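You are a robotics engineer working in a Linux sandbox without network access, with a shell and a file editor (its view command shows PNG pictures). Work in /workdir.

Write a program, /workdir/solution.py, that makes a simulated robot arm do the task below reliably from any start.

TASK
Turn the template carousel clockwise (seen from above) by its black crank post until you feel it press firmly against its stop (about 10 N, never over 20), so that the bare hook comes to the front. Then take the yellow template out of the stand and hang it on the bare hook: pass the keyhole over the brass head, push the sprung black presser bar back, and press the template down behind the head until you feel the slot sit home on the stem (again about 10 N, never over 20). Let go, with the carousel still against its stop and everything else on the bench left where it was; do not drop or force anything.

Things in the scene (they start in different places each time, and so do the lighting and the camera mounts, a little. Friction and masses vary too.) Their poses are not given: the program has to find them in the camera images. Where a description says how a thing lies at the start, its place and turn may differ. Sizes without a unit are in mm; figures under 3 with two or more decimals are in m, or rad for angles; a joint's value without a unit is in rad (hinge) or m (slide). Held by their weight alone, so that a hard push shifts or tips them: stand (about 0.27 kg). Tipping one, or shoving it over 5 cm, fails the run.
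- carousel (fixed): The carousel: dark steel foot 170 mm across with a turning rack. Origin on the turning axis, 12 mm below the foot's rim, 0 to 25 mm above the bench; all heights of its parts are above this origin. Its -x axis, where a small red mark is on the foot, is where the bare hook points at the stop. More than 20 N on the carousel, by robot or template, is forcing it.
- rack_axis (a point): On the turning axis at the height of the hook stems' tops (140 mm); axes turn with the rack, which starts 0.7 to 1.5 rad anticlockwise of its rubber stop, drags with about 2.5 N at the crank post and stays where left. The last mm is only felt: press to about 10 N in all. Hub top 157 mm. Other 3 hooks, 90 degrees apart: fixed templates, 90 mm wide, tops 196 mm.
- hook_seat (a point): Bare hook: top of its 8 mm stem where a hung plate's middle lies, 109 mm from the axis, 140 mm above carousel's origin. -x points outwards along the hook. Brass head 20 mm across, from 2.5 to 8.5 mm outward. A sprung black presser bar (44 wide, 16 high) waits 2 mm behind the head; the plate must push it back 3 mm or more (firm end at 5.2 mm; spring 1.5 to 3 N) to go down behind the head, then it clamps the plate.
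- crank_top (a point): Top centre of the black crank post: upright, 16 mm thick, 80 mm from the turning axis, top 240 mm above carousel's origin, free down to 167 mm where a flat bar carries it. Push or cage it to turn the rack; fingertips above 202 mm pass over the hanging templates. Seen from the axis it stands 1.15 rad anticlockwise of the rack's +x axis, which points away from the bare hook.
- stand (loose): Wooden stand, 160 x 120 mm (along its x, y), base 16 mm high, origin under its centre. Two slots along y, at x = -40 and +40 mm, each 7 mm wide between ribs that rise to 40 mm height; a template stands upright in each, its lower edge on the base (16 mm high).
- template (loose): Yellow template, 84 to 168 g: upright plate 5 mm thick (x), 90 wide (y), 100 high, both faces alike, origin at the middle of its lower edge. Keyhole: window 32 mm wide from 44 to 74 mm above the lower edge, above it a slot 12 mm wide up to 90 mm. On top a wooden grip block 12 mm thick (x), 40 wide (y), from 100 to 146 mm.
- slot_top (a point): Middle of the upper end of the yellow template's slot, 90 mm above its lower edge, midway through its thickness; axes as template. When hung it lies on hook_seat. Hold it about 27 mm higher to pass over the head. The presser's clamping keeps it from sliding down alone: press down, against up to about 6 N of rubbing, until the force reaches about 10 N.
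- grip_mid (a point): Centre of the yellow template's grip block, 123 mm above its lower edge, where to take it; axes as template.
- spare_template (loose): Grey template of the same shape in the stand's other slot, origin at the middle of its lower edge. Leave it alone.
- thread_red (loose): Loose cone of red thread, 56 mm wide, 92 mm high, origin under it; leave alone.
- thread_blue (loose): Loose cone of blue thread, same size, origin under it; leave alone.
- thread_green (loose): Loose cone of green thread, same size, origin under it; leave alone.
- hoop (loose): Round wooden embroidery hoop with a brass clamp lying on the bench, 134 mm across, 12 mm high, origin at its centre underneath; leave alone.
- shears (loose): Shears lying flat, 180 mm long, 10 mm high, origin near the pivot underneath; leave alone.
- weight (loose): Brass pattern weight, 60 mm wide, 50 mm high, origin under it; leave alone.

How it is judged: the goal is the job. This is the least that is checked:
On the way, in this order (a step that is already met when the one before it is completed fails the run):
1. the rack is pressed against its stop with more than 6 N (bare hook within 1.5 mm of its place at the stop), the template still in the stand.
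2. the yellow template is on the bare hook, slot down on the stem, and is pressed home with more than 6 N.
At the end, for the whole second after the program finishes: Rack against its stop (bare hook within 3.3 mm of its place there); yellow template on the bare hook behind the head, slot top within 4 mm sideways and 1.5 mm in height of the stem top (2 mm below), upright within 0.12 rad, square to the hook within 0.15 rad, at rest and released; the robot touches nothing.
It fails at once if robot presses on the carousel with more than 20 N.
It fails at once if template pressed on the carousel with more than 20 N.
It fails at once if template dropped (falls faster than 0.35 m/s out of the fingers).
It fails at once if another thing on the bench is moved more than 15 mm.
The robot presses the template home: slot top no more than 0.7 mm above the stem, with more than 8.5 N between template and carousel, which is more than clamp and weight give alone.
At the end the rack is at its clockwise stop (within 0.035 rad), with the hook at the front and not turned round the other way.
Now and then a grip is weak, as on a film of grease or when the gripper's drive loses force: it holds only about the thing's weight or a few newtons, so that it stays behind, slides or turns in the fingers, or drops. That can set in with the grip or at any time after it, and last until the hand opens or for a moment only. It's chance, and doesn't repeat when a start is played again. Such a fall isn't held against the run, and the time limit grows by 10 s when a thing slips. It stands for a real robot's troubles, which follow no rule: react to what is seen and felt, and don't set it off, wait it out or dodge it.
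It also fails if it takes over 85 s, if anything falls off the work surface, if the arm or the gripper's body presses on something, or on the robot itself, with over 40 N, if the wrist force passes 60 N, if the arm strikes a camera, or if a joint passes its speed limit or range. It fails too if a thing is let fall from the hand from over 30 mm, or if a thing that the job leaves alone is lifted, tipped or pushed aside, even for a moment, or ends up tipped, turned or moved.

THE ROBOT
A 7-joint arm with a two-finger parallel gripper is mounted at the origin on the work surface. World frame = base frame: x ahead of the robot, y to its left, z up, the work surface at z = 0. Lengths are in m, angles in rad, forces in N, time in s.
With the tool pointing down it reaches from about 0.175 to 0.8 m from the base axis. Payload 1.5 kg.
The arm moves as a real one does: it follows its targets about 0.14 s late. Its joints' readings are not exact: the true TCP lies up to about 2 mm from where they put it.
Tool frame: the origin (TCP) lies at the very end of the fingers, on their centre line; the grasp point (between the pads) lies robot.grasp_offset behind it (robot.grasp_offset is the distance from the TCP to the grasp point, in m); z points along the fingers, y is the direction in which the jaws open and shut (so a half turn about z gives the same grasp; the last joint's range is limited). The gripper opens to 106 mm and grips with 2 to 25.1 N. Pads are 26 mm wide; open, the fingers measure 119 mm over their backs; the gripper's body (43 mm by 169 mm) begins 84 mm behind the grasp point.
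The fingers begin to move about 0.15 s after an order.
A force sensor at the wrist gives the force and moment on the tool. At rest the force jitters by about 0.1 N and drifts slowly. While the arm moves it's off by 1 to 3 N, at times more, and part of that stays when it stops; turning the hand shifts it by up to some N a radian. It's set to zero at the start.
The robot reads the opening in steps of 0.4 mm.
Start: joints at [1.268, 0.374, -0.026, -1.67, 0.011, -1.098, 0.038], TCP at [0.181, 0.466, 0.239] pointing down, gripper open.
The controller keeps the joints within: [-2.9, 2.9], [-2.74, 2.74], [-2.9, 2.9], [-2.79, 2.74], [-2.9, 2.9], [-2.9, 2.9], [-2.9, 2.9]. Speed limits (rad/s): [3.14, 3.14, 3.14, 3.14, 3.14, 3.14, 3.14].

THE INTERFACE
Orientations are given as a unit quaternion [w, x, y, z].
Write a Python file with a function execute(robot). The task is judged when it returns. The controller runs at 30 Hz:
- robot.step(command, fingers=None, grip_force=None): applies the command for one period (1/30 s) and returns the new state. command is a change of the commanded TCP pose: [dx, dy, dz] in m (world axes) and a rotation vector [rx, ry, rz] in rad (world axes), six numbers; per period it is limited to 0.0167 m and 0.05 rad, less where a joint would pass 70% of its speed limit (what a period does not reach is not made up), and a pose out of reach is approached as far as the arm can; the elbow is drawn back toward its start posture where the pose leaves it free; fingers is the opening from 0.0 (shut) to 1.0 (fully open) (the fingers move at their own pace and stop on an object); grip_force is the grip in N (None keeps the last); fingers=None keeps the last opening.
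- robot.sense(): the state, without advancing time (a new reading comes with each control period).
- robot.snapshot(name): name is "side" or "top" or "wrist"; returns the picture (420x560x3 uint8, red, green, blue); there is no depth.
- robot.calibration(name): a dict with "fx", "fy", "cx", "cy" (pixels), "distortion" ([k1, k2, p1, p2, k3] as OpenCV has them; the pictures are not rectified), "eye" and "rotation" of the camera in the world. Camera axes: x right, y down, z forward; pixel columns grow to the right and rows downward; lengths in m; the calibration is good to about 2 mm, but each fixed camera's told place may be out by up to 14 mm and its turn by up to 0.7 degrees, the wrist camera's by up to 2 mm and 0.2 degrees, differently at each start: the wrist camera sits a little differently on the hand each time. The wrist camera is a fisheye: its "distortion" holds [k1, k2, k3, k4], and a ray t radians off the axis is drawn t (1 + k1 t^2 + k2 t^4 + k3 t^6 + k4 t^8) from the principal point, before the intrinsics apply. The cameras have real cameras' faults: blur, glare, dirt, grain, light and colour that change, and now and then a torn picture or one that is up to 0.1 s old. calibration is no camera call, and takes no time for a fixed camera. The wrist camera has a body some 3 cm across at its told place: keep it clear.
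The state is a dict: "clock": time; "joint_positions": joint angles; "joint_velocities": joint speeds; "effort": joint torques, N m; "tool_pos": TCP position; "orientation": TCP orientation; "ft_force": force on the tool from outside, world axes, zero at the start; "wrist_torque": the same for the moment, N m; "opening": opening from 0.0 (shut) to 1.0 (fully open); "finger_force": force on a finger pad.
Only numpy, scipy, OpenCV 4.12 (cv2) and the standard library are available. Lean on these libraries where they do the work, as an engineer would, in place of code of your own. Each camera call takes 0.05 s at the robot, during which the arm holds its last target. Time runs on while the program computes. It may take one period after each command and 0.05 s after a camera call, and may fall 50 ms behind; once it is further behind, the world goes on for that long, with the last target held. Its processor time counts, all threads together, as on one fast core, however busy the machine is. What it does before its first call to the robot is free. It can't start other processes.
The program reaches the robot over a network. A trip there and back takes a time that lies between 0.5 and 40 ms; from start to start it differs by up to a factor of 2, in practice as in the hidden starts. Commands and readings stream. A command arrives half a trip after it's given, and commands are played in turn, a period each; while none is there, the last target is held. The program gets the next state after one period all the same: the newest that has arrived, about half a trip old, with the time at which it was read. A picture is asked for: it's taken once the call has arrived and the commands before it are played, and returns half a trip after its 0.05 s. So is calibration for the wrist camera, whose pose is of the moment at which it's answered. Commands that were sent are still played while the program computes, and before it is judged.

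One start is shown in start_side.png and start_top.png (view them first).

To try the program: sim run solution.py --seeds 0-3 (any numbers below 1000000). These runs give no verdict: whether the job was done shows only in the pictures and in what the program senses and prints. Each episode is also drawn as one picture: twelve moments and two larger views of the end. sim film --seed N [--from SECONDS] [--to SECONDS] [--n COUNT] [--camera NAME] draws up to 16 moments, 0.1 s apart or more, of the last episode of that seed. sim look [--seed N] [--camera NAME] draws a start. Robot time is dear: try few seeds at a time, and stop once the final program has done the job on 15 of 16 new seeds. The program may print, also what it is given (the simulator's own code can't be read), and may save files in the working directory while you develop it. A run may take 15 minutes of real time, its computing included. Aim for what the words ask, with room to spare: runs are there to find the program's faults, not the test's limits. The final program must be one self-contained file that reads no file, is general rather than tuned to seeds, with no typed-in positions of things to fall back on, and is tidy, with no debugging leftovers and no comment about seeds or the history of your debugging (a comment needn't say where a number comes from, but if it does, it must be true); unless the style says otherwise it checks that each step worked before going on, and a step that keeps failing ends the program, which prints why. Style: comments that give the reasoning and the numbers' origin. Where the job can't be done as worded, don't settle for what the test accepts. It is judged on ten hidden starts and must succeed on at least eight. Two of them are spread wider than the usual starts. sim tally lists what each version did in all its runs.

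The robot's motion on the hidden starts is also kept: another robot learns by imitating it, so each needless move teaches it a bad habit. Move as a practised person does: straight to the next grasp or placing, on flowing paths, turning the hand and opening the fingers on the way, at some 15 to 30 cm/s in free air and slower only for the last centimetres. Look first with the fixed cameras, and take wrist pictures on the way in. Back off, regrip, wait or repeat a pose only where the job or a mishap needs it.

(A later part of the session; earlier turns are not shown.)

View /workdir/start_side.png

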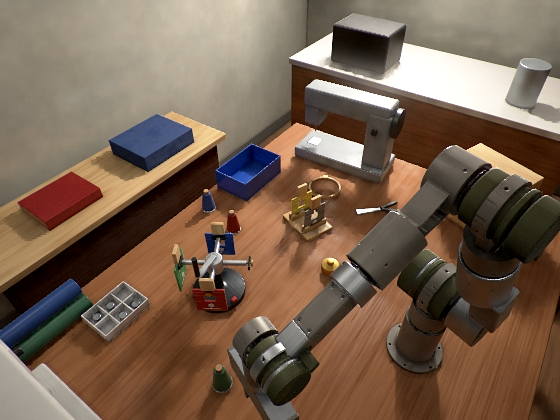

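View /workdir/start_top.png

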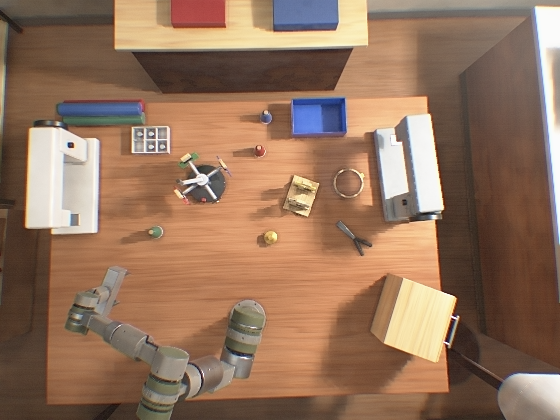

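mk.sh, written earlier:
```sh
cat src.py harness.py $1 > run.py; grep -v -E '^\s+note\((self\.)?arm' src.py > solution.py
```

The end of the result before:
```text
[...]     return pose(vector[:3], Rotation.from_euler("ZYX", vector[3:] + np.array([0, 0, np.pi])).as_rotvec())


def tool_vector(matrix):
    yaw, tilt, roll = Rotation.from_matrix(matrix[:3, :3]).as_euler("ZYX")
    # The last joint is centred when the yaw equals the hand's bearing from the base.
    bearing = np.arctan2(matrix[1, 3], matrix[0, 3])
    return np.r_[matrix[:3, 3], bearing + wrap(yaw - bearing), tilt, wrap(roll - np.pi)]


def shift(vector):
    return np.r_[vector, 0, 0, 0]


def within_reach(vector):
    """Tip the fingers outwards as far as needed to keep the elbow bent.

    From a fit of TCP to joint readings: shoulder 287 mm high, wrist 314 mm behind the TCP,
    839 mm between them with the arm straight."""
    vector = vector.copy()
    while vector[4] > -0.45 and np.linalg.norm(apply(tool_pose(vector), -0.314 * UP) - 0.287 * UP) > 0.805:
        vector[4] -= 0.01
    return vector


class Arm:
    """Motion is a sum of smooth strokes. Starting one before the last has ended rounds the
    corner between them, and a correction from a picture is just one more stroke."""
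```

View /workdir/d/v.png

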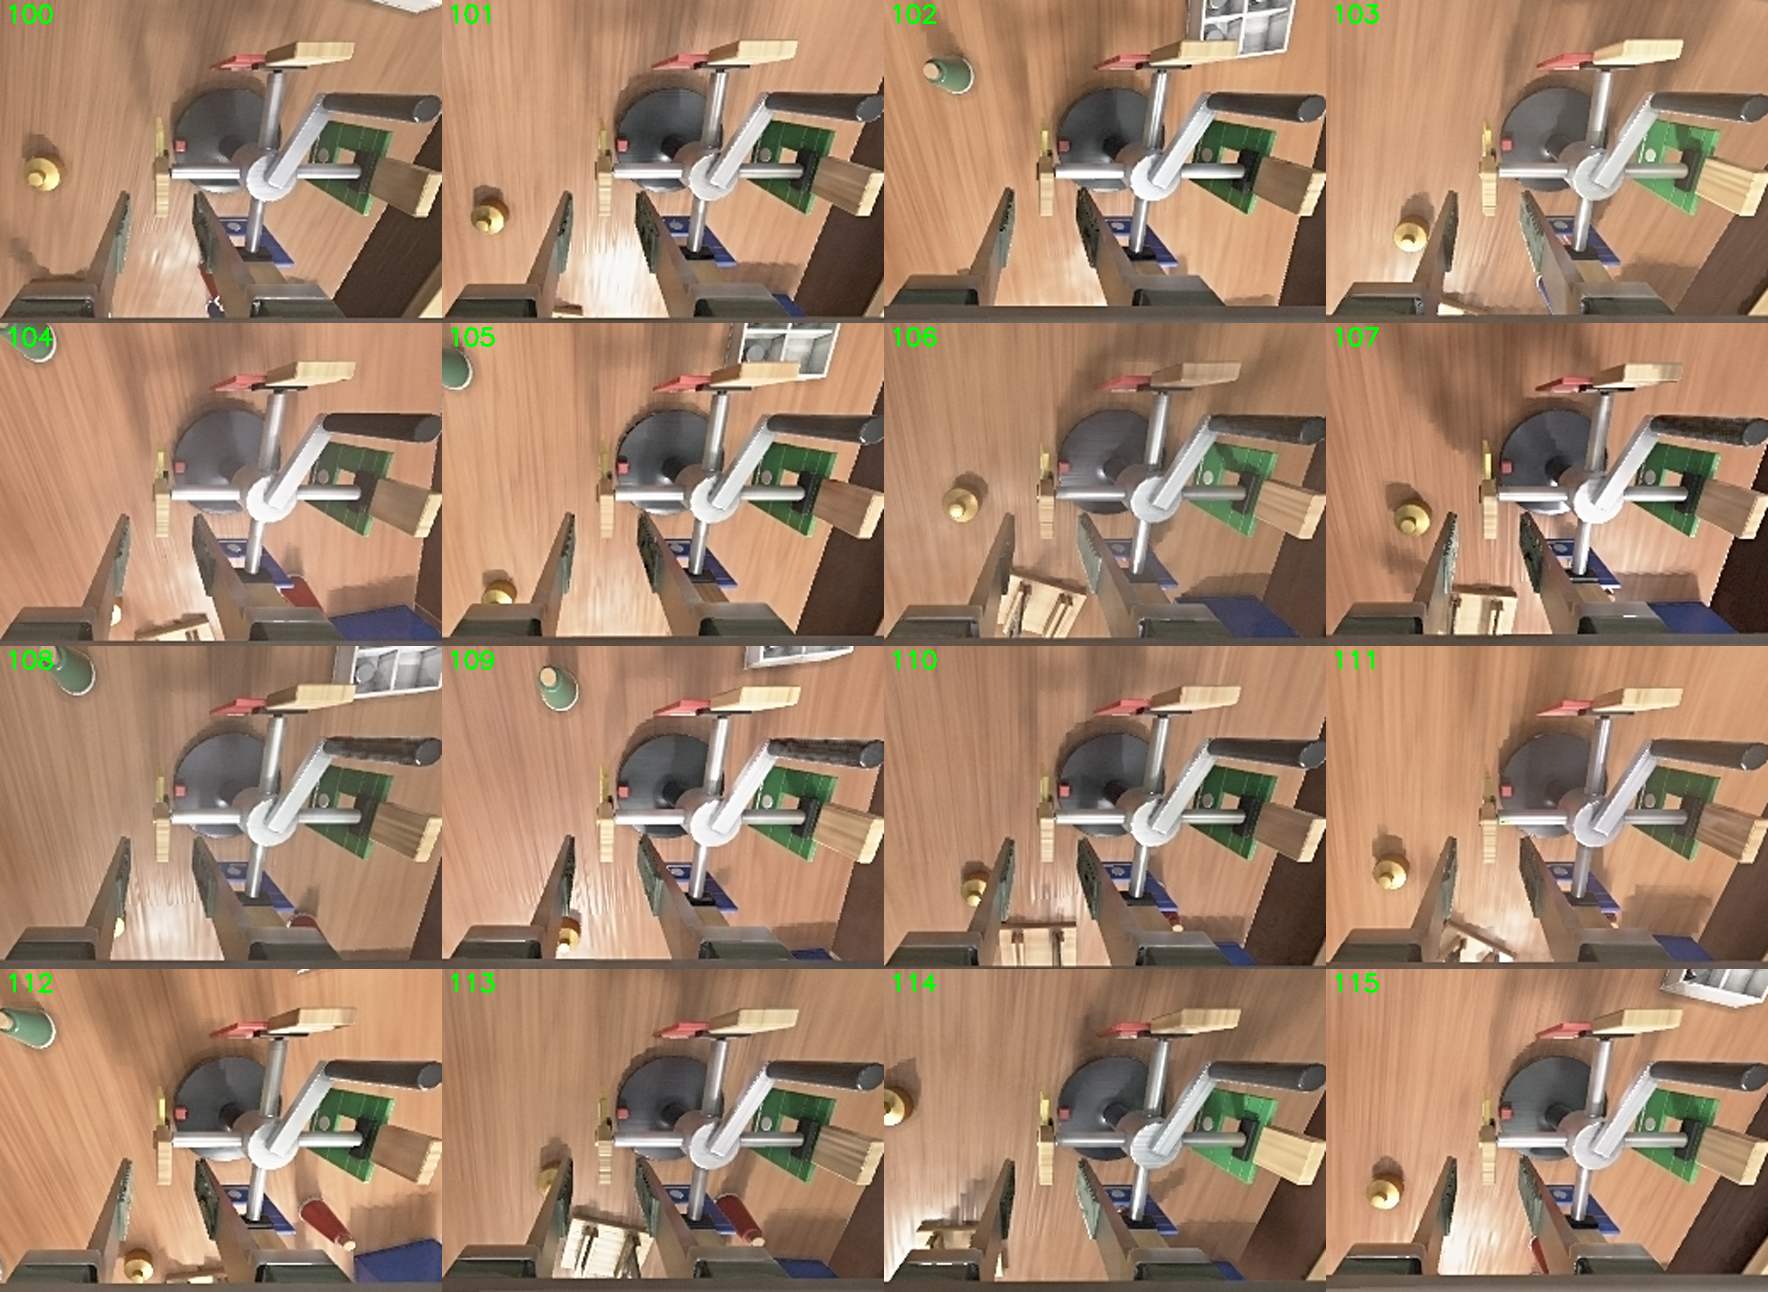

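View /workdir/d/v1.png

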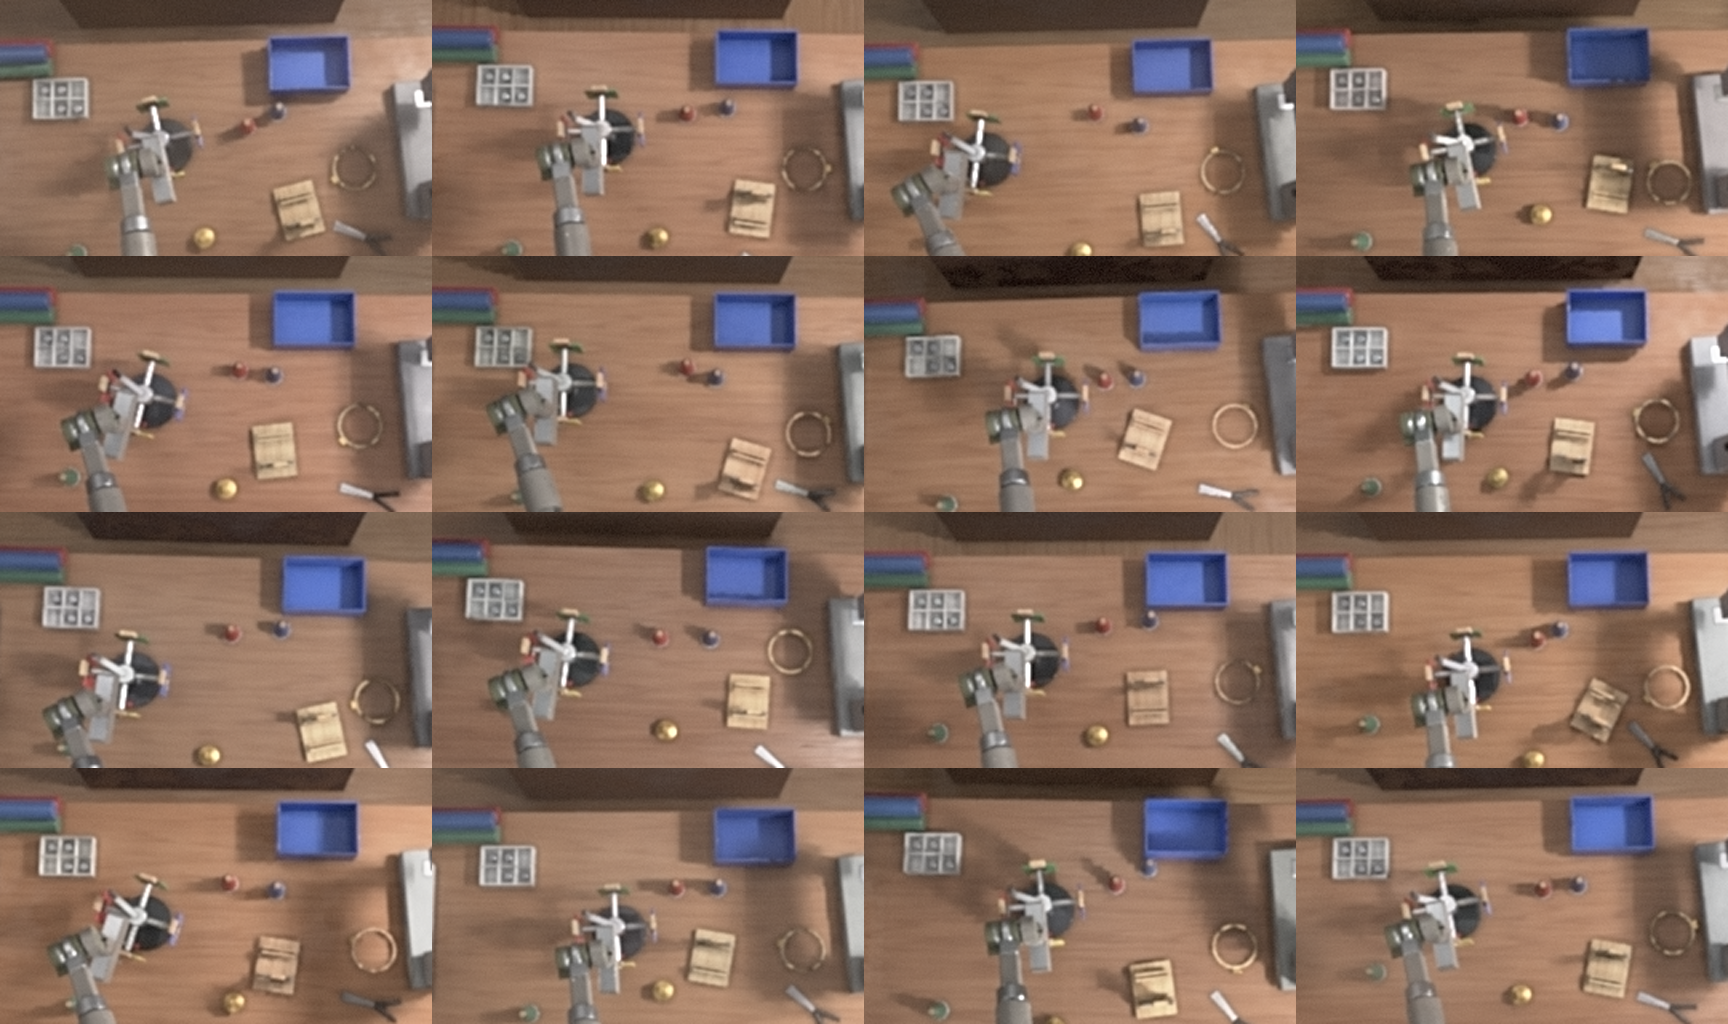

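```bash
cd /workdir && cat mk.sh && sed -n 1,40p solution.py && echo ...... && sed -n 470,1100p solution.py
```

```bash
cd /workdir && sim tally | tail -40
```

```text
cat src.py harness.py $1 > run.py; grep -v -E '^\s+note\((self\.)?arm' src.py > solution.py
"""Turn the carousel to its stop, then hang the yellow template on the bare hook.

The fixed cameras give rough poses, the wrist camera exact ones: in both, the edges of a
box-and-cylinder model are matched to the picture, which works in any light. The last
millimetres at the stop, the presser and the seat are felt. Lengths are in m, except in the
shape models, which are in mm.
"""
import time

import cv2
import numpy as np
from numpy.lib.stride_tricks import sliding_window_view
from scipy.spatial import KDTree
from scipy.spatial.transform import Rotation

cv2.setNumThreads(1)
MM = 1e-3
UP = np.array([0.0, 0.0, 1.0])
CRANK_BEARING = 1.15  # of the post, from the rack's +x axis
inv = np.linalg.inv


# ---------------------------------------------------------------- poses (4x4 matrices)

def pose(position=(0, 0, 0), rotvec=(0, 0, 0)):
    matrix = np.eye(4)
    matrix[:3, :3] = cv2.Rodrigues(np.array(rotvec, float))[0]
    matrix[:3, 3] = position
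    return matrix


def pose_from_quaternion(position, wxyz):
    return pose(position, Rotation.from_quat(np.roll(wxyz, -1)).as_rotvec())


def upright(position, yaw):
    return pose(position, yaw * UP)


def apply(matrix, points):
......
    From a fit of TCP to joint readings: shoulder 287 mm high, wrist 314 mm behind the TCP,
    839 mm between them with the arm straight."""
    vector = vector.copy()
    while vector[4] > -0.45 and np.linalg.norm(apply(tool_pose(vector), -0.314 * UP) - 0.287 * UP) > 0.805:
        vector[4] -= 0.01
    return vector


class Arm:
    """Motion is a sum of smooth strokes. Starting one before the last has ended rounds the
    corner between them, and a correction from a picture is just one more stroke."""

    def __init__(self, robot):
        self.robot = robot
        self.calibration = {name: robot.calibration(name) for name in ("top", "side", "wrist")}
        self.states = [robot.sense()]
        wrist = self.calibration["wrist"]
        self.mount = inv(self.tool()) @ pose_from_quaternion(wrist["eye"], wrist["rotation"])
        self.target = np.r_[START_TARGET, tool_vector(self.tool())[3], 0, 0]  # as last sent
        self.goal = self.target.copy()  # where the target will be once all strokes have ended
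        self.strokes, self.last_step = [], np.zeros(6)
        self.gap = FULL_GAP
        self.holding = False  # if so, fingers that shut raise Lost
        self.carrying = False  # if so, a grip that weakens raises Slipped

    def tool(self):
        return pose_from_quaternion(self.states[-1]["tool_pos"], self.states[-1]["orientation"])

    def mean(self, key, count):
        return np.mean([state[key] for state in self.states[-count:]], axis=0)

    def opening(self):
        return self.states[-1]["opening"] * FULL_GAP

    def weak(self):
        """The pads press with less than half the grip that was ordered."""
        return self.mean("finger_force", 3) < GRIP_FORCE / 2

    def follow(self, path, seconds):
        self.strokes.append([path, 0, max(2, round(seconds / PERIOD))])
        self.goal = self.goal + path(1.0) - path(0.0)

    def go(self, goal, speed=0.2, bulge=np.zeros(3)):
        """Add a stroke to goal, bowed by bulge. It peaks at 1.5 times speed and 1 m/s^2."""
        change = goal - self.goal
        length, turn = np.linalg.norm(change[:3]) + np.linalg.norm(bulge), np.linalg.norm(change[3:])
        self.follow(lambda u: u * change + 4 * u * (1 - u) * shift(bulge),
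                    max(length / speed, np.sqrt(6 * length), turn / 0.9, 0.25))

    def go_level(self, goal, **options):
        self.go(np.r_[goal[:2], self.goal[2], goal[3:]], **options)

    def go_to_height(self, z, speed=0.2):
        self.go(self.goal + shift((z - self.goal[2]) * UP), speed)

    def go_exactly(self, tool, speed=0.2):
        """From rest, go to a tool pose, making up for the error with which the arm has settled."""
        self.go(self.goal + tool_vector(tool) - tool_vector(self.tool()), speed)

    def halt(self):
        """Drop the strokes. Level motion is eased out, as a jerk would turn a weakly held template."""
        self.strokes, self.goal = [], self.target.copy()
        coast = self.last_step * [1, 1, 0, 1, 0, 0]
        for share in np.linspace(1, 0, 7)[1:]:
            self.tick(coast * share)

    def remaining(self):
        return max((total - done for _, done, total in self.strokes), default=0) * PERIOD

    def tick(self, nudge=np.zeros(6)):
        """One control period: advance the strokes and add a nudge on top."""
        target, self.goal = self.target + nudge, self.goal + nudge
        for stroke in self.strokes:
            path, done, total = stroke
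            before, after = (u * u * (3 - 2 * u) for u in (done / total, (done + 1) / total))
            target = target + path(after) - path(before)
            stroke[1] += 1
        self.strokes = [stroke for stroke in self.strokes if stroke[1] < stroke[2]]
        turn = cv2.Rodrigues(tool_pose(target)[:3, :3] @ tool_pose(self.target)[:3, :3].T)[0]
        command = np.r_[target[:3] - self.target[:3], turn.ravel()]
        self.target, self.last_step = target, target - self.target
        self.states.append(self.robot.step(command, fingers=self.gap / FULL_GAP, grip_force=GRIP_FORCE))
        if self.holding and self.opening() < 0.008:
            raise Lost
        if self.carrying and self.weak():
            raise Slipped("the grip has weakened")

    def run(self, until=0.0, done=lambda: False):
        """Play the strokes until only `until` seconds of them are left, or until done()."""
        while self.remaining() > until and not done():
            self.tick()

    def wait(self, seconds, done=lambda: False):
        for _ in range(round(seconds / PERIOD)):
            if done():
                return
            self.tick()

    def settle(self):
        """End the strokes and let the arm, which is 0.14 s behind, come to rest."""
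        self.run()
        self.wait(0.6, lambda: np.ptp([s["tool_pos"] for s in self.states[-3:]], axis=0).max() < 0.3 * MM)

    def think(self, job):
        """Run a vision generator in the time between commands, so that the motion goes on."""
        try:
            while True:
                deadline = time.process_time() + 0.018
                while time.process_time() < deadline:
                    next(job)
                self.tick()
        except StopIteration as done:
            return done.value

    def look(self, name="wrist"):
        before = self.states[-1]
        image, calibration = self.robot.snapshot(name), self.calibration[name]
        after = self.robot.sense()
        self.states.append(after)
        if name != "wrist":
            return View(image, calibration, pose_from_quaternion(calibration["eye"], calibration["rotation"]))
        # The picture was taken a camera call (0.05 s) before the newest reading.
        u = np.clip(1 - 0.05 / max(after["clock"] - before["clock"], 1e-3), 0, 1)
        tool = pose_from_quaternion(*((1 - u) * before[key] + u * after[key] * np.sign(before[key] @ after[key])
                                      for key in ("tool_pos", "orientation")))
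        return View(image, calibration, tool @ self.mount, [(hand_model(self.opening()), tool)], tool)

    def press(self, direction, zero, force, gain, too_far, steer):
        """Advance until force is felt against direction (True) or until too_far() (False).

        The speed is gain times the force still lacking, so the force closes in without a blow.
        steer(force) gives a velocity across the direction."""
        for _ in range(round(12 / PERIOD)):
            felt = self.mean("ft_force", 2) - zero
            if (zero - self.mean("ft_force", 3)) @ direction > force:
                return True
            if too_far():
                break
            speed = min(gain * (force + 1.5 + felt @ direction), 0.018)
            self.tick(shift(direction * speed + steer(felt)) * PERIOD)
        return False


# ---------------------------------------------------------------- the job

OPEN_GAP = 0.046  # 17 mm to spare on each side of the block
CRANK_RADIUS = 0.080
LEAD = OPEN_GAP / 2 - 0.008  # the TCP's lead on the post's axis when the trailing pad touches it
PLAY = 0.010 / CRANK_RADIUS  # that pad comes down 10 mm short of the post
CRANK_LEVEL = 0.214  # fingertips over the carousel's origin: 18 mm over the hung templates
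CLEAR_LEVEL = 0.256  # likewise: 16 mm over the post
STAND_FLOOR = 0.016  # the height of a standing template's lower edge
BLOCK_TOP = STAND_FLOOR + 0.146
HALF_TURN = upright((0, 0, 0), np.pi)
# The tool in the template's frame: pads on grip_mid (the TCP is 11.5 mm beyond the grasp point),
# jaws across the plate, which lets them bear the presser's push, and the camera on its +y side.
GRIP = upright((0, 0, 0.123 - 0.0115), np.pi / 2) @ pose(rotvec=(np.pi, 0, 0))
SLOT_TOP = 0.090 * UP
HUNG = pose((-0.109, 0, 0.140) - SLOT_TOP)  # the hung template in the rack's frame
PASS_HEIGHT = 0.027  # this far above that, the head is in the middle of the window
STAND_OFF = 0.028  # this far in front of it, the plate is 17 mm clear of the head
# Right fits of wrist pictures have a support of 0.4 to 0.7, fits to nothing mostly under 0.3.
GOOD_FIT, FAIR_FIT = 0.4, 0.3
GOOD_MATCH, FAIR_MATCH = 0.35, 0.25  # gauge() gives 0.4 to 0.7 on the template
UNMOVED, SLIPS = (0.0006, 0.001, 0.006), (0.006, 0.024, 0.15)  # spans for gauge()


class Job:
    def __init__(self, robot):
        self.arm = Arm(robot)
        self.rack = self.stand = None  # poses in the world; the stand's +y is on the camera's side
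        self.stop = None  # the rack's yaw at its stop
        self.slot = None  # x of the yellow template's slot in the stand's frame
        self.rest = None  # x at which it has been set down beside that slot, if it has
        self.held = None  # the template in the tool frame
        self.gripped_at = None  # index of the first reading with the present grip

    def run(self):
        self.survey_bench()
        self.turn_rack()
        self.approach_stand()
        self.reach_block()
        for _ in range(4):
            try:
                try:
                    self.lift()
                    self.carry()
                    self.hang()
                    break
                except Slipped as why:
                    print(f"{why}: setting the template down for a fresh grip")
                    self.set_down()
            except Lost:
                print("the template has left the fingers")
                self.recover()
        else:
            raise Failure("the template could not be hung in four tries")
        if yaw_of(self.rack) - self.stop > 0.015:  # 1.6 mm at the hook, half of what is allowed
            print("the rack has left its stop: turning it back")
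            self.arm.go_to_height(self.rack[2, 3] + CLEAR_LEVEL + 0.01)
            self.arm.run(0.1)
            self.turn_rack()
        self.arm.settle()

    def look(self):
        """A wrist picture in which the held template, if any, hides what is behind it."""
        view = self.arm.look()
        if self.arm.holding:
            view.blockers.append((TEMPLATE, view.tool @ self.held))
        return view

    def find(self, name, guess, heights):
        """Locate the rack or stand in a picture taken on the way; failing that, at rest and more widely."""
        outline, model = (RACK_OUTLINE, RACK) if name == "rack" else (STAND_OUTLINE, STAND)
        for reach, turn, enough in ((0.055, 0.2, GOOD_FIT), (0.055, 0.3, GOOD_FIT), (0.2, 1.6, FAIR_FIT)):
            view = self.look()
            found, support = self.arm.think(locate(view, outline, model, guess, heights, reach, turn))
            if support > enough:
                return found, view
            self.arm.settle()
        raise Failure(f"the wrist camera cannot find the {name}")

    def refine(self, name, guess):
        """Fit the rack or stand, whose pose is known to a few mm; search for it if that fails."""
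        view = self.look()
        found, support = self.arm.think(fit(view, RACK if name == "rack" else STAND, guess, UPRIGHT_DOUBT))
        if support > GOOD_FIT:
            return found, view
        self.arm.settle()
        return self.find(name, guess, guess[2, 3] + np.array([-0.007, 0, 0.007]))

    # ------------------------------------------------------------ the carousel

    def crank_pose(self, rack_yaw, level):
        """The hand with its jaws along the post's path and its trailing pad on the post."""
        bearing = rack_yaw + CRANK_BEARING
        centre = self.rack[:3, 3] + [CRANK_RADIUS * np.cos(bearing), CRANK_RADIUS * np.sin(bearing), level]
        yaw = min(bearing, np.arctan2(centre[1], centre[0]) + 2.5)  # the last joint ends at 2.9
        return np.r_[centre + LEAD * np.array([np.sin(yaw), -np.cos(yaw), 0]), yaw, 0, 0]

    def survey_bench(self):
        """Find carousel, stop and stand with the fixed cameras while setting off for the crank."""
        arm = self.arm
        views = [arm.look("top"), arm.look("side")]
        # The hook stops facing the robot, give or take 0.9 rad, and starts 0.7 to 1.5 rad from there.
        racks = finish(survey(views, RACK_OUTLINE, 0.012, np.arange(-0.2, 2.45, 0.1)))
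        self.rack = rough = mean_pose(racks)
        # Until the carousel's height is known, stay clear of the tallest one with room to spare.
        arm.go(within_reach(self.crank_pose(yaw_of(rough) + PLAY, CLEAR_LEVEL + 0.025)))
        seen_from_top, _ = arm.think(fit(views[0], RACK_OUTLINE, racks[0], UPRIGHT_DOUBT, (2, 1.5, 1.5)))
        self.stop = stop_from_mark(views[0], seen_from_top)
        stands = arm.think(survey(views, STAND_OUTLINE, 0.0, np.arange(-1.5, 1.6, 0.1)))
        self.slot = np.copysign(0.04, sum(yellow_side(view, stand) for view, stand in zip(views, stands)))
        arm.run(0.3)
        self.rack, _ = self.find("rack", rough, (0.004, 0.0125, 0.021))
        # The fixed cameras misplace the stand by about as much as the carousel.
        self.stand = pose((self.rack - rough)[:3, 3] * [1, 1, 0]) @ mean_pose(stands)

    def turn_rack(self):
        """Lower the open fingers around the post and push it to the stop with the trailing pad."""
        arm = self.arm
        arm.gap = OPEN_GAP
        for _ in range(2):
            arm.go_level(within_reach(self.crank_pose(yaw_of(self.rack) + PLAY, CLEAR_LEVEL)))
            arm.run(0.25)
            arm.go_to_height(self.rack[2, 3] + CLEAR_LEVEL - 0.01)
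            arm.run(0.15)
            self.rack, _ = self.refine("rack", self.rack)
            start = yaw_of(self.rack) + PLAY
            farthest = self.crank_pose(start - 1.3 if self.stop is None else self.stop, CLEAR_LEVEL)
            tilt = within_reach(farthest) - farthest
            arm.go_level(self.crank_pose(start, CRANK_LEVEL) + tilt)
            arm.go_to_height(self.rack[2, 3] + CRANK_LEVEL)
< truncated lines 316-363 >
...he arm flexes, the pad also drags the post up or down: give way to that.
            arm.tick(step + shift(UP * 0.0006 * (felt[2] - upward) * PERIOD * (not brisk)))
            yaw = turned
        return None

    # ------------------------------------------------------------ the stand

    def standing(self):
        return self.stand @ pose((self.slot if self.rest is None else self.rest, 0, STAND_FLOOR))

    def grip(self):
        """At GRIP in the stand the gripper's body is 223 mm high. Beside a tall carousel, grip
        a little higher to keep it 8 mm over the hung templates."""
        return pose(UP * max(0.0, self.rack[2, 3] + 0.196 + 0.008 - 0.223)) @ GRIP

    def approach_stand(self):
        """Cross over the rack and come down to 15 mm over the yellow template's block."""
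        arm = self.arm
        # Take the template from its other side if the last joint would come near its end.
        template = self.standing()
        if yaw_of(template) + np.pi / 2 - np.arctan2(template[1, 3], template[0, 3]) > 2.7:
            self.stand, self.slot = self.stand @ HALF_TURN, -self.slot
        arm.go_level(tool_vector(self.standing() @ GRIP))
        arm.run(0.45)
        self.stand, view = self.find("stand", self.stand, (0.0,))
        self.confirm_slot(view)
        arm.go_level(tool_vector(self.standing() @ GRIP))
        arm.go_to_height(BLOCK_TOP + 0.015)
        arm.run(0.1)

    def confirm_slot(self, view):
        """Whether the yellow template is in the slot it was thought to be in; if not, change over."""
        side = yellow_side(view, self.stand)
        if side * np.sign(self.slot) < -0.03:
            self.slot = -self.slot
            return False
        return True

    def reach_block(self):
        """Lower the open fingers around the standing template's block."""
        arm = self.arm
        for _ in range(3):
            self.stand, view = self.refine("stand", self.stand)
            if self.confirm_slot(view):
                template, match = arm.think(gauge(view, self.standing(), (0.006, 0.002, 0)))
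                if match > GOOD_MATCH:
                    break
            arm.go_level(tool_vector(self.standing() @ GRIP))
            arm.settle()
        else:
            raise Failure("the yellow template is not to be seen in the stand")
        # The stand is on the bench; a picture taken on the way down tells its height less well.
        self.stand[2, 3], template[2, 3] = 0.0, STAND_FLOOR
        arm.go_level(tool_vector(template @ self.grip()))
        arm.go_to_height((template @ self.grip())[2, 3], 0.1)
        arm.run(0.05)

    def lift(self):
        arm = self.arm
        self.held = inv(self.grip())
        self.close()
        view = arm.look()
        # Look again at the top of the ribs: up to there, a sliding template is still in its slot.
        arm.carrying = True
        arm.go_to_height(arm.goal[2] + 0.030, 0.08)
        seen, match = arm.think(gauge(view, view.tool @ self.held, (0.004, 0.002, 0)))
        if match > GOOD_MATCH:
            self.held = inv(view.tool) @ seen
        arm.run()
        view = arm.look()
        arm.go_to_height(arm.goal[2] + 0.060)
        if self.check_grip(view, suspect=False) > 0.005:
            raise Slipped("the template slid as it was lifted")

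    def close(self):
        arm = self.arm
        arm.gap = 0.0
        arm.wait(0.8, lambda: arm.mean("finger_force", 3) > 0.6 * GRIP_FORCE)
        if not 0.010 < arm.opening() < 0.015:  # the block is 12 mm thick
            raise Lost
        arm.holding, self.gripped_at = True, len(arm.states)

    def release(self):
        arm = self.arm
        arm.holding, arm.carrying, arm.gap = False, False, OPEN_GAP
        arm.wait(0.6, lambda: arm.opening() > 0.02)

    def check_grip(self, view, suspect=True, spans=SLIPS):
        """Bring the held pose up to date. Returns how far the slot has moved in the hand.

        Grain and shadows on the block can mimic its edges, so unless there is cause to suspect
        a slip, it must match clearly better than no slip."""
        view.blockers = view.blockers[:1]  # the template does not hide itself
        expected = view.tool @ self.held
        seen, match = self.arm.think(gauge(view, expected, UNMOVED))
        moved, better = self.arm.think(gauge(view, expected, spans))
        if better > max(match + (0.03 if suspect else 0.08), GOOD_MATCH):
            seen = moved
        self.held = inv(view.tool) @ seen
        return np.linalg.norm(apply(seen, SLOT_TOP) - apply(expected, SLOT_TOP))

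    def route(self, goal):
        """The least bow away from the carousel that carries the plate clear of the rack, and
        whether it must pass over the spare template, judged in plan view."""
        here = self.arm.goal
        rack = apply(self.rack, RACK.points[RACK.points[:, 2] > 0.04])[:, :2]
        spare = apply(self.stand, TEMPLATE.points[::4] + [-self.slot, 0, 0])[:, :2]
        plate = np.c_[np.linspace(-0.045, 0.045, 10), np.zeros((10, 2))]
        options = []
        for bow in (0.0, 0.015, 0.03, 0.045, 0.06, 0.08):
            bulge = -bow * self.rack[:3, 0]
            path = [here + u * (goal - here) + 4 * u * (1 - u) * shift(bulge) for u in np.linspace(0, 1, 30)]
            swept = KDTree(np.vstack([apply(tool_pose(vector), plate)[:, :2] for vector in path]))
            lack = max(0.0, 0.018 - swept.query(rack)[0].min())
            over = swept.query(spare)[0].min() < 0.03
            # Clearing the rack comes first; passing over the spare costs 70 mm more of lifting.
            options.append((100 * lack + 0.07 * over + bow, bulge, over))
            yield
        return min(options, key=lambda option: option[0])[1:]

    def travel(self, template):
        """Carry the template to above the given pose. Returns the hand's vector for that pose."""
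        arm = self.arm
        goal = tool_vector(template @ inv(self.held))
        bulge, over = arm.think(self.route(goal))
        below = arm.goal[2] - (tool_pose(arm.goal) @ self.held)[2, 3]  # from the TCP to the lower edge
        # The lower edge travels 18 mm over the spare template, or else over the 92 mm cones.
        arm.go_to_height((BLOCK_TOP if over else 0.092) + 0.018 + below)
        # Set off sideways once it is clear of the ribs, or about to clear the spare.
        arm.run(done=lambda: arm.tool()[2, 3] - below > (0.13 if over else 0.055))
        arm.go_level(goal, bulge=bulge)
        arm.run(0.3 if over else 0.6)
        return goal

    def set_down(self):
        """Rest the template on the stand and open the fingers around it, which ends a weak grip.

        The slot is only 1 mm wider than the plate on each side. So once it is out, the template
        goes onto the flat base beside the slot, where the open fingers keep it from toppling."""
        arm = self.arm
        arm.carrying = False
        arm.halt()
        self.check_grip(arm.look())

        def offset():
            return (inv(self.standing()) @ arm.tool() @ self.held)[:3, 3]

        if offset()[2] > 0.018:
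            self.rest = 0.3 * self.slot
            if np.hypot(*offset()[:2]) > 0.045:
                self.travel(self.standing())
            else:
                arm.go_to_height(arm.goal[2] + max(0.0, 0.034 - offset()[2]))  # 10 mm over the ribs
                arm.run(0.05)
                arm.go_level(tool_vector(self.standing() @ inv(self.held)))
            arm.run(0.1)
            arm.go(tool_vector(self.standing() @ pose(0.010 * UP) @ inv(self.held)), 0.12)
            arm.settle()
        # Under a weak grip no force builds up: the fingers just slide down the block.
        arm.press(-UP, arm.mean("ft_force", 3), 2.5, 0.003, lambda: offset()[2] < -0.005, lambda felt: 0)
        if offset()[2] > 0.02:
            raise Failure("the template has come down on something other than the stand's base")
        self.release()
        arm.go(tool_vector(self.standing() @ self.grip()), 0.1)
        arm.settle()

    def recover(self):
        """The fingers are empty. Over the stand, the template may have stayed behind."""
        arm = self.arm
        arm.holding = arm.carrying = False
        arm.halt()
        self.release()
        if np.hypot(*(arm.tool() - self.standing())[:2, 3]) > 0.05:
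            raise Failure("the template was lost away from the stand and cannot be picked up from there")
        arm.go_level(tool_vector(self.standing() @ GRIP))
        arm.go_to_height(BLOCK_TOP + 0.015)
        arm.settle()
        self.reach_block()

    # ------------------------------------------------------------ the hook

    def on_hook(self, out=0.0, up=0.0):
        """The template's pose on or before the hook, facing the way it is held."""
        where = self.rack @ HUNG @ pose((-out, 0, up))
        return where if self.stand[1, 1] > 0 else where @ HALF_TURN

    def slot_offset(self):
        """The slot's top from the hook's seat, in the rack's axes: inwards, across, up."""
        return apply(inv(self.rack @ HUNG) @ self.arm.tool() @ self.held, SLOT_TOP) - SLOT_TOP

    def carry(self):
        arm = self.arm
        arm.go_to_height(self.travel(self.on_hook(STAND_OFF, PASS_HEIGHT))[2])
        arm.run()
        arm.carrying = False

    def hang(self):
        """Thread the template on and press it home; back out and aim again if it catches."""
        arm = self.arm
        for _ in range(3):
            arm.settle()
            # Hook and template in one picture: the errors of camera mount and joints cancel.
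            self.rack, view = self.refine("rack", self.rack)
            flickered = min(state["finger_force"] for state in arm.states[self.gripped_at:]) < 0.7 * GRIP_FORCE
            self.check_grip(view, suspect=flickered)
            if arm.weak() or (GRIP @ self.held)[2, 3] < -0.018:
                raise Slipped("the grip is too poor to push the presser back")
            zero = arm.mean("ft_force", 6)
            if self.thread_on(zero) and self.slide_down(zero) and self.press_home(zero):
                return
            print("the template did not go onto the hook: backing out")
            self.back_out()
        raise Slipped("the template keeps catching on the hook")

    def steering(self, felt):
        """Sideways velocity: keep the slot over the stem, but yield (2 N/mm) if the stem guides it."""
        across = self.rack[:3, 1]
        return across * (-2 * self.slot_offset()[1] + 0.001 * felt @ across)

    def thread_on(self, zero):
        """Pass the window over the head and push the presser to its firm end."""
        arm = self.arm
        if np.abs(self.slot_offset()[1:] - (0, PASS_HEIGHT)).max() > 0.005:
            arm.go_exactly(self.on_hook(STAND_OFF, PASS_HEIGHT) @ inv(self.held))
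            arm.settle()
        # The plate would meet the head 11 mm out, the presser 3 mm out and its end 2.2 mm in.
        arm.go_exactly(self.on_hook(0.014, PASS_HEIGHT) @ inv(self.held), 0.04)
        arm.run(0.1)

        def steer(felt):
            return (self.steering(felt) + 2 * (PASS_HEIGHT - self.slot_offset()[2]) * UP) * (not arm.strokes)

        # The spring gives 3 N at most, so 4.2 N is the firm end.
        firm = arm.press(self.rack[:3, 0], zero, 4.2, 0.003,
                         lambda: self.slot_offset()[0] > 0.009 or arm.weak(), steer)
        return firm and self.slot_offset()[0] > -0.003

    def lower(self, zero, force, gain, height):
        """Press down on the hook, to a force (True) or else to a height. The presser is held back
        until the slot is behind the head (7 mm down, taken as 12), then left to clamp the plate."""
        arm, inward = self.arm, self.rack[:3, 0]

        def steer(felt):
            push = 4.2 if self.slot_offset()[2] > PASS_HEIGHT - 0.012 else 0.5
            return self.steering(felt) + inward * 0.0012 * (push + felt @ inward)

        return arm.press(-UP, zero, force, gain, lambda: self.slot_offset()[2] < height or arm.weak(), steer)

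    def slide_down(self, zero):
        """Rubbing takes up to 6 N; 8 N well above the seat means that the plate has caught."""
        caught = self.lower(zero, 8.0, 0.0015, 0.008)
        return not caught

    def press_home(self, zero):
        """Press to 10 N, let go and look. If the block slid in the fingers, grip afresh and repeat."""
        arm = self.arm
        for _ in range(4):
            # The lagging arm adds about 2 N more. If it gets 6 mm past the seat, the grip has slid.
            pressed = self.lower(zero, 8.5, 0.001, -0.006)
            if not (pressed and abs(self.slot_offset()[2]) < 0.0035):
                self.check_grip(arm.look(), spans=(0.003, 0.03, 0.1))
                # Letting go is only safe once the slot is well down behind the head.
                if self.slot_offset()[2] > (0.008 if pressed else 0.018):
                    return False
            pressed_at = len(arm.states)
            self.release()
            force = max((state["ft_force"] - zero)[2] for state in arm.states[pressed_at - 1:])
            # Done, the fingertips rise to 20 mm over the block; if not, they stay around it.
            arm.go_to_height(self.rack[2, 3] + (0.216 if pressed else 0.170), 0.15)
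            arm.settle()
            self.rack, view = self.refine("rack", self.rack)
            template, match = arm.think(gauge(view, self.on_hook(up=0.006), (0.003, 0.014, 0.06)))
            height = (inv(self.on_hook()) @ template)[2, 3]
            if pressed and match < FAIR_MATCH:
                raise Failure("the template is not to be seen on the hook")
            if pressed and force > 9.0 and height < 0.005:
                print(f"template pressed home with {force:.1f} N; seen {height / MM:+.1f} mm from the seat")
                return True
            print("the template is not pressed home yet: gripping afresh to press again")
            template = self.on_hook(up=np.clip(height, 0, 0.018))
            arm.go_exactly(template @ GRIP, 0.1)
            arm.settle()
            zero = arm.mean("ft_force", 4)
            self.held = inv(arm.tool()) @ template
            self.close()
        raise Failure("the template could not be pressed home")

    def back_out(self):
        """Bring the window level with the head again and draw the template off the hook."""
        arm = self.arm
        self.check_grip(arm.look())
        if self.slot_offset()[0] > -0.008:
            arm.go_to_height(arm.goal[2] + PASS_HEIGHT - self.slot_offset()[2], 0.03)
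            arm.settle()
        # The pull counts from the push still on the presser, so 10 N is under 6 N on the head.
        if arm.press(-self.rack[:3, 0], arm.mean("ft_force", 3), 10.0, 0.002,
                     lambda: self.slot_offset()[0] < 0.003 - STAND_OFF, lambda felt: 0):
            raise Failure("the template is stuck on the hook")


def execute(robot):
    try:
        Job(robot).run()
    except Failure as why:
        print(f"stopped: {why}")
```

```text
version 1, p0.py: 1 runs, on seeds 0; peak wrist force 0 N, highest fall 0 mm, largest shift of a thing to be left alone 0 mm
version 2, p1.py: 1 runs, on seeds 0; peak wrist force 1 N, highest fall 0 mm, largest shift of a thing to be left alone 0 mm
version 3, run.py: 2 runs, on seeds 0-1; peak wrist force 14 N, highest fall 0 mm, largest shift of a thing to be left alone 11 mm
version 4, run.py: 4 runs, on seeds 1-4; peak wrist force 13 N, highest fall 0 mm, largest shift of a thing to be left alone 10 mm
version 5, run.py: 12 runs, on seeds 30-41; peak wrist force 13 N, highest fall 0 mm, largest shift of a thing to be left alone 11 mm
version 6, run.py: 6 runs, on seeds 42-47; peak wrist force 12 N, highest fall 0 mm, largest shift of a thing to be left alone 10 mm
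version 7, run.py: 6 runs, on seeds 44-49; peak wrist force 11 N, highest fall 77 mm, largest shift of a thing to be left alone 12 mm
version 8, run.py: 3 runs, on seeds 48-50; peak wrist force 11 N, highest fall 0 mm, largest shift of a thing to be left alone 7 mm
version 9, solution.py as it stands: 16 runs, on seeds 100-115; peak wrist force 11 N, highest fall 0 mm, largest shift of a thing to be left alone 9 mm
```

```bash
cd /workdir && sim --help; sim tally --help; sim run --help; ls -t | head -50; ls -t pics | head -30; cat harness.py
```

```bash
cd /workdir && sed -n 782,836p solution.py
```

```text
usage: sim [-h] {run,look,film,tally} ...

positional arguments:
  {run,look,film,tally}

options:
  -h, --help            show this help message and exit
usage: sim tally [-h] [program]

positional arguments:
  program

options:
  -h, --help  show this help message and exit
usage: sim run [-h] [--seeds SEEDS] [--film] program

positional arguments:
  program

options:
  -h, --help     show this help message and exit
  --seeds SEEDS
  --film
pics
o4
solution.py
run.py
o3
d
src.py
t14.py
t13.py
t12.py
g2.py
t11.py
dev.py
ri.sh
inj.py
mk.sh
harness.py
t10.py
t9.py
o1
ctl.py
vis2.py
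vis.py
t7.py
o2
t8.py
t6.py
sh.py
t5.py
t4.py
t3.py
t2.py
t1.py
looks
p1.py
lib.py
p0.py
start_side.png
start_top.png
part_2_111.png
part_1_108.png
film_51_115.png
film_51_114.png
film_51_113.png
film_51_112.png
film_51_111.png
film_51_110.png
film_51_109.png
film_51_108.png
film_51_107.png
film_51_106.png
film_51_105.png
film_51_104.png
film_51_103.png
film_51_102.png
film_51_101.png
film_51_100.png
film_35_50.png
film_35_49.png
film_35_48.png
film_32_49.png
film_32_48.png
film_32_47.png
film_32_46.png
film_32_45.png
film_32_44.png
film_26_47.png
film_26_46.png
film_26_45.png


def note(arm, *a):
    print(f"{arm.states[-1]['clock']:.2f}", *[f"{(x[:3,3]*1000).round(1).tolist()} yaw {yaw_of(x):.3f} tilt {x[2,1]:.3f}" if isinstance(x, np.ndarray) and x.shape == (4, 4) else np.round(x, 3) if isinstance(x, (float, np.floating, np.ndarray)) else x for x in a])

_execute = execute
INJECT=lambda s,f,g:(f,g)
def execute(robot):
    import pickle, traceback, hashlib
    class Spy:
        grasp_offset = robot.grasp_offset
        def __init__(s): s.steps=[]; s.pics=[]; s.cal={}
        def sense(s): return robot.sense()
        def calibration(s,n): s.cal[n]=robot.calibration(n); return s.cal[n]
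        def step(s,c,fingers=None,grip_force=None):
            fingers,grip_force=INJECT(s,fingers,grip_force)
            st=robot.step(c,fingers=fingers,grip_force=grip_force); s.steps.append((np.array(c),fingers,st)); return st
        def snapshot(s,n):
            a=robot.sense(); im=robot.snapshot(n); s.pics.append([n,im,a,robot.sense(),None]); return im
    spy=Spy(); old=Arm.look
    def look(self,*a):
        v=old(self,*a); spy.pics[-1][4]=(inv(v.to_camera),getattr(v,'tool',None)); return v
    Arm.look=look
    try: _execute(spy)
    except Exception: traceback.print_exc(file=__import__('sys').stdout)
    Arm.look=old
    tag=hashlib.md5(spy.cal['top']['eye'].tobytes()).hexdigest()[:4]
    W=[(round(st['clock'],2),round(st['finger_force'],1)) for c,f,st in spy.steps if f==0 and 10<st['opening']*106<14 and 0.5<st['finger_force']<20]
    print('LOG',tag,'weak',W[:3],W[-1:],len(W))
    pickle.dump((spy.steps,spy.pics,spy.cal),open(f'd/r_{tag}.pkl','wb'))
```

```text
            creep = np.clip(0.0015 * (10.5 - push), -0.01, 0.012)
            limit = 0.035 if yaw > start - PLAY else 0.09  # meet the post without a knock
            speed = min(speed + 0.3 * PERIOD, limit, creep + brisk)
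            advance = speed * PERIOD
            if min(pushes[-2:]) > 7 and speed > 0.03:  # an early stop: take back the target's head start
                advance, speed, slow_from = -0.14 * speed, 0.0, np.inf
            turned = yaw - advance / CRANK_RADIUS
            step = self.crank_pose(turned, CRANK_LEVEL) - self.crank_pose(yaw, CRANK_LEVEL)
            # As the arm flexes, the pad also drags the post up or down: give way to that.
            arm.tick(step + shift(UP * 0.0006 * (felt[2] - upward) * PERIOD * (not brisk)))
            yaw = turned
        return None

    # ------------------------------------------------------------ the stand

    def standing(self):
        return self.stand @ pose((self.slot if self.rest is None else self.rest, 0, STAND_FLOOR))

    def grip(self):
        """At GRIP in the stand the gripper's body is 223 mm high. Beside a tall carousel, grip
        a little higher to keep it 8 mm over the hung templates."""
        return pose(UP * max(0.0, self.rack[2, 3] + 0.196 + 0.008 - 0.223)) @ GRIP

    def approach_stand(self):
        """Cross over the rack and come down to 15 mm over the yellow template's block."""
        arm = self.arm
        # Take the template from its other side if the last joint would come near its end.
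        template = self.standing()
        if yaw_of(template) + np.pi / 2 - np.arctan2(template[1, 3], template[0, 3]) > 2.7:
            self.stand, self.slot = self.stand @ HALF_TURN, -self.slot
        arm.go_level(tool_vector(self.standing() @ GRIP))
        arm.run(0.45)
        self.stand, view = self.find("stand", self.stand, (0.0,))
        self.confirm_slot(view)
        arm.go_level(tool_vector(self.standing() @ GRIP))
        arm.go_to_height(BLOCK_TOP + 0.015)
        arm.run(0.1)

    def confirm_slot(self, view):
        """Whether the yellow template is in the slot it was thought to be in; if not, change over."""
        side = yellow_side(view, self.stand)
        if side * np.sign(self.slot) < -0.03:
            self.slot = -self.slot
            return False
        return True

    def reach_block(self):
        """Lower the open fingers around the standing template's block."""
        arm = self.arm
        for _ in range(3):
            self.stand, view = self.refine("stand", self.stand)
            if self.confirm_slot(view):
                template, match = arm.think(gauge(view, self.standing(), (0.006, 0.002, 0)))
                if match > GOOD_MATCH:
                    break
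```

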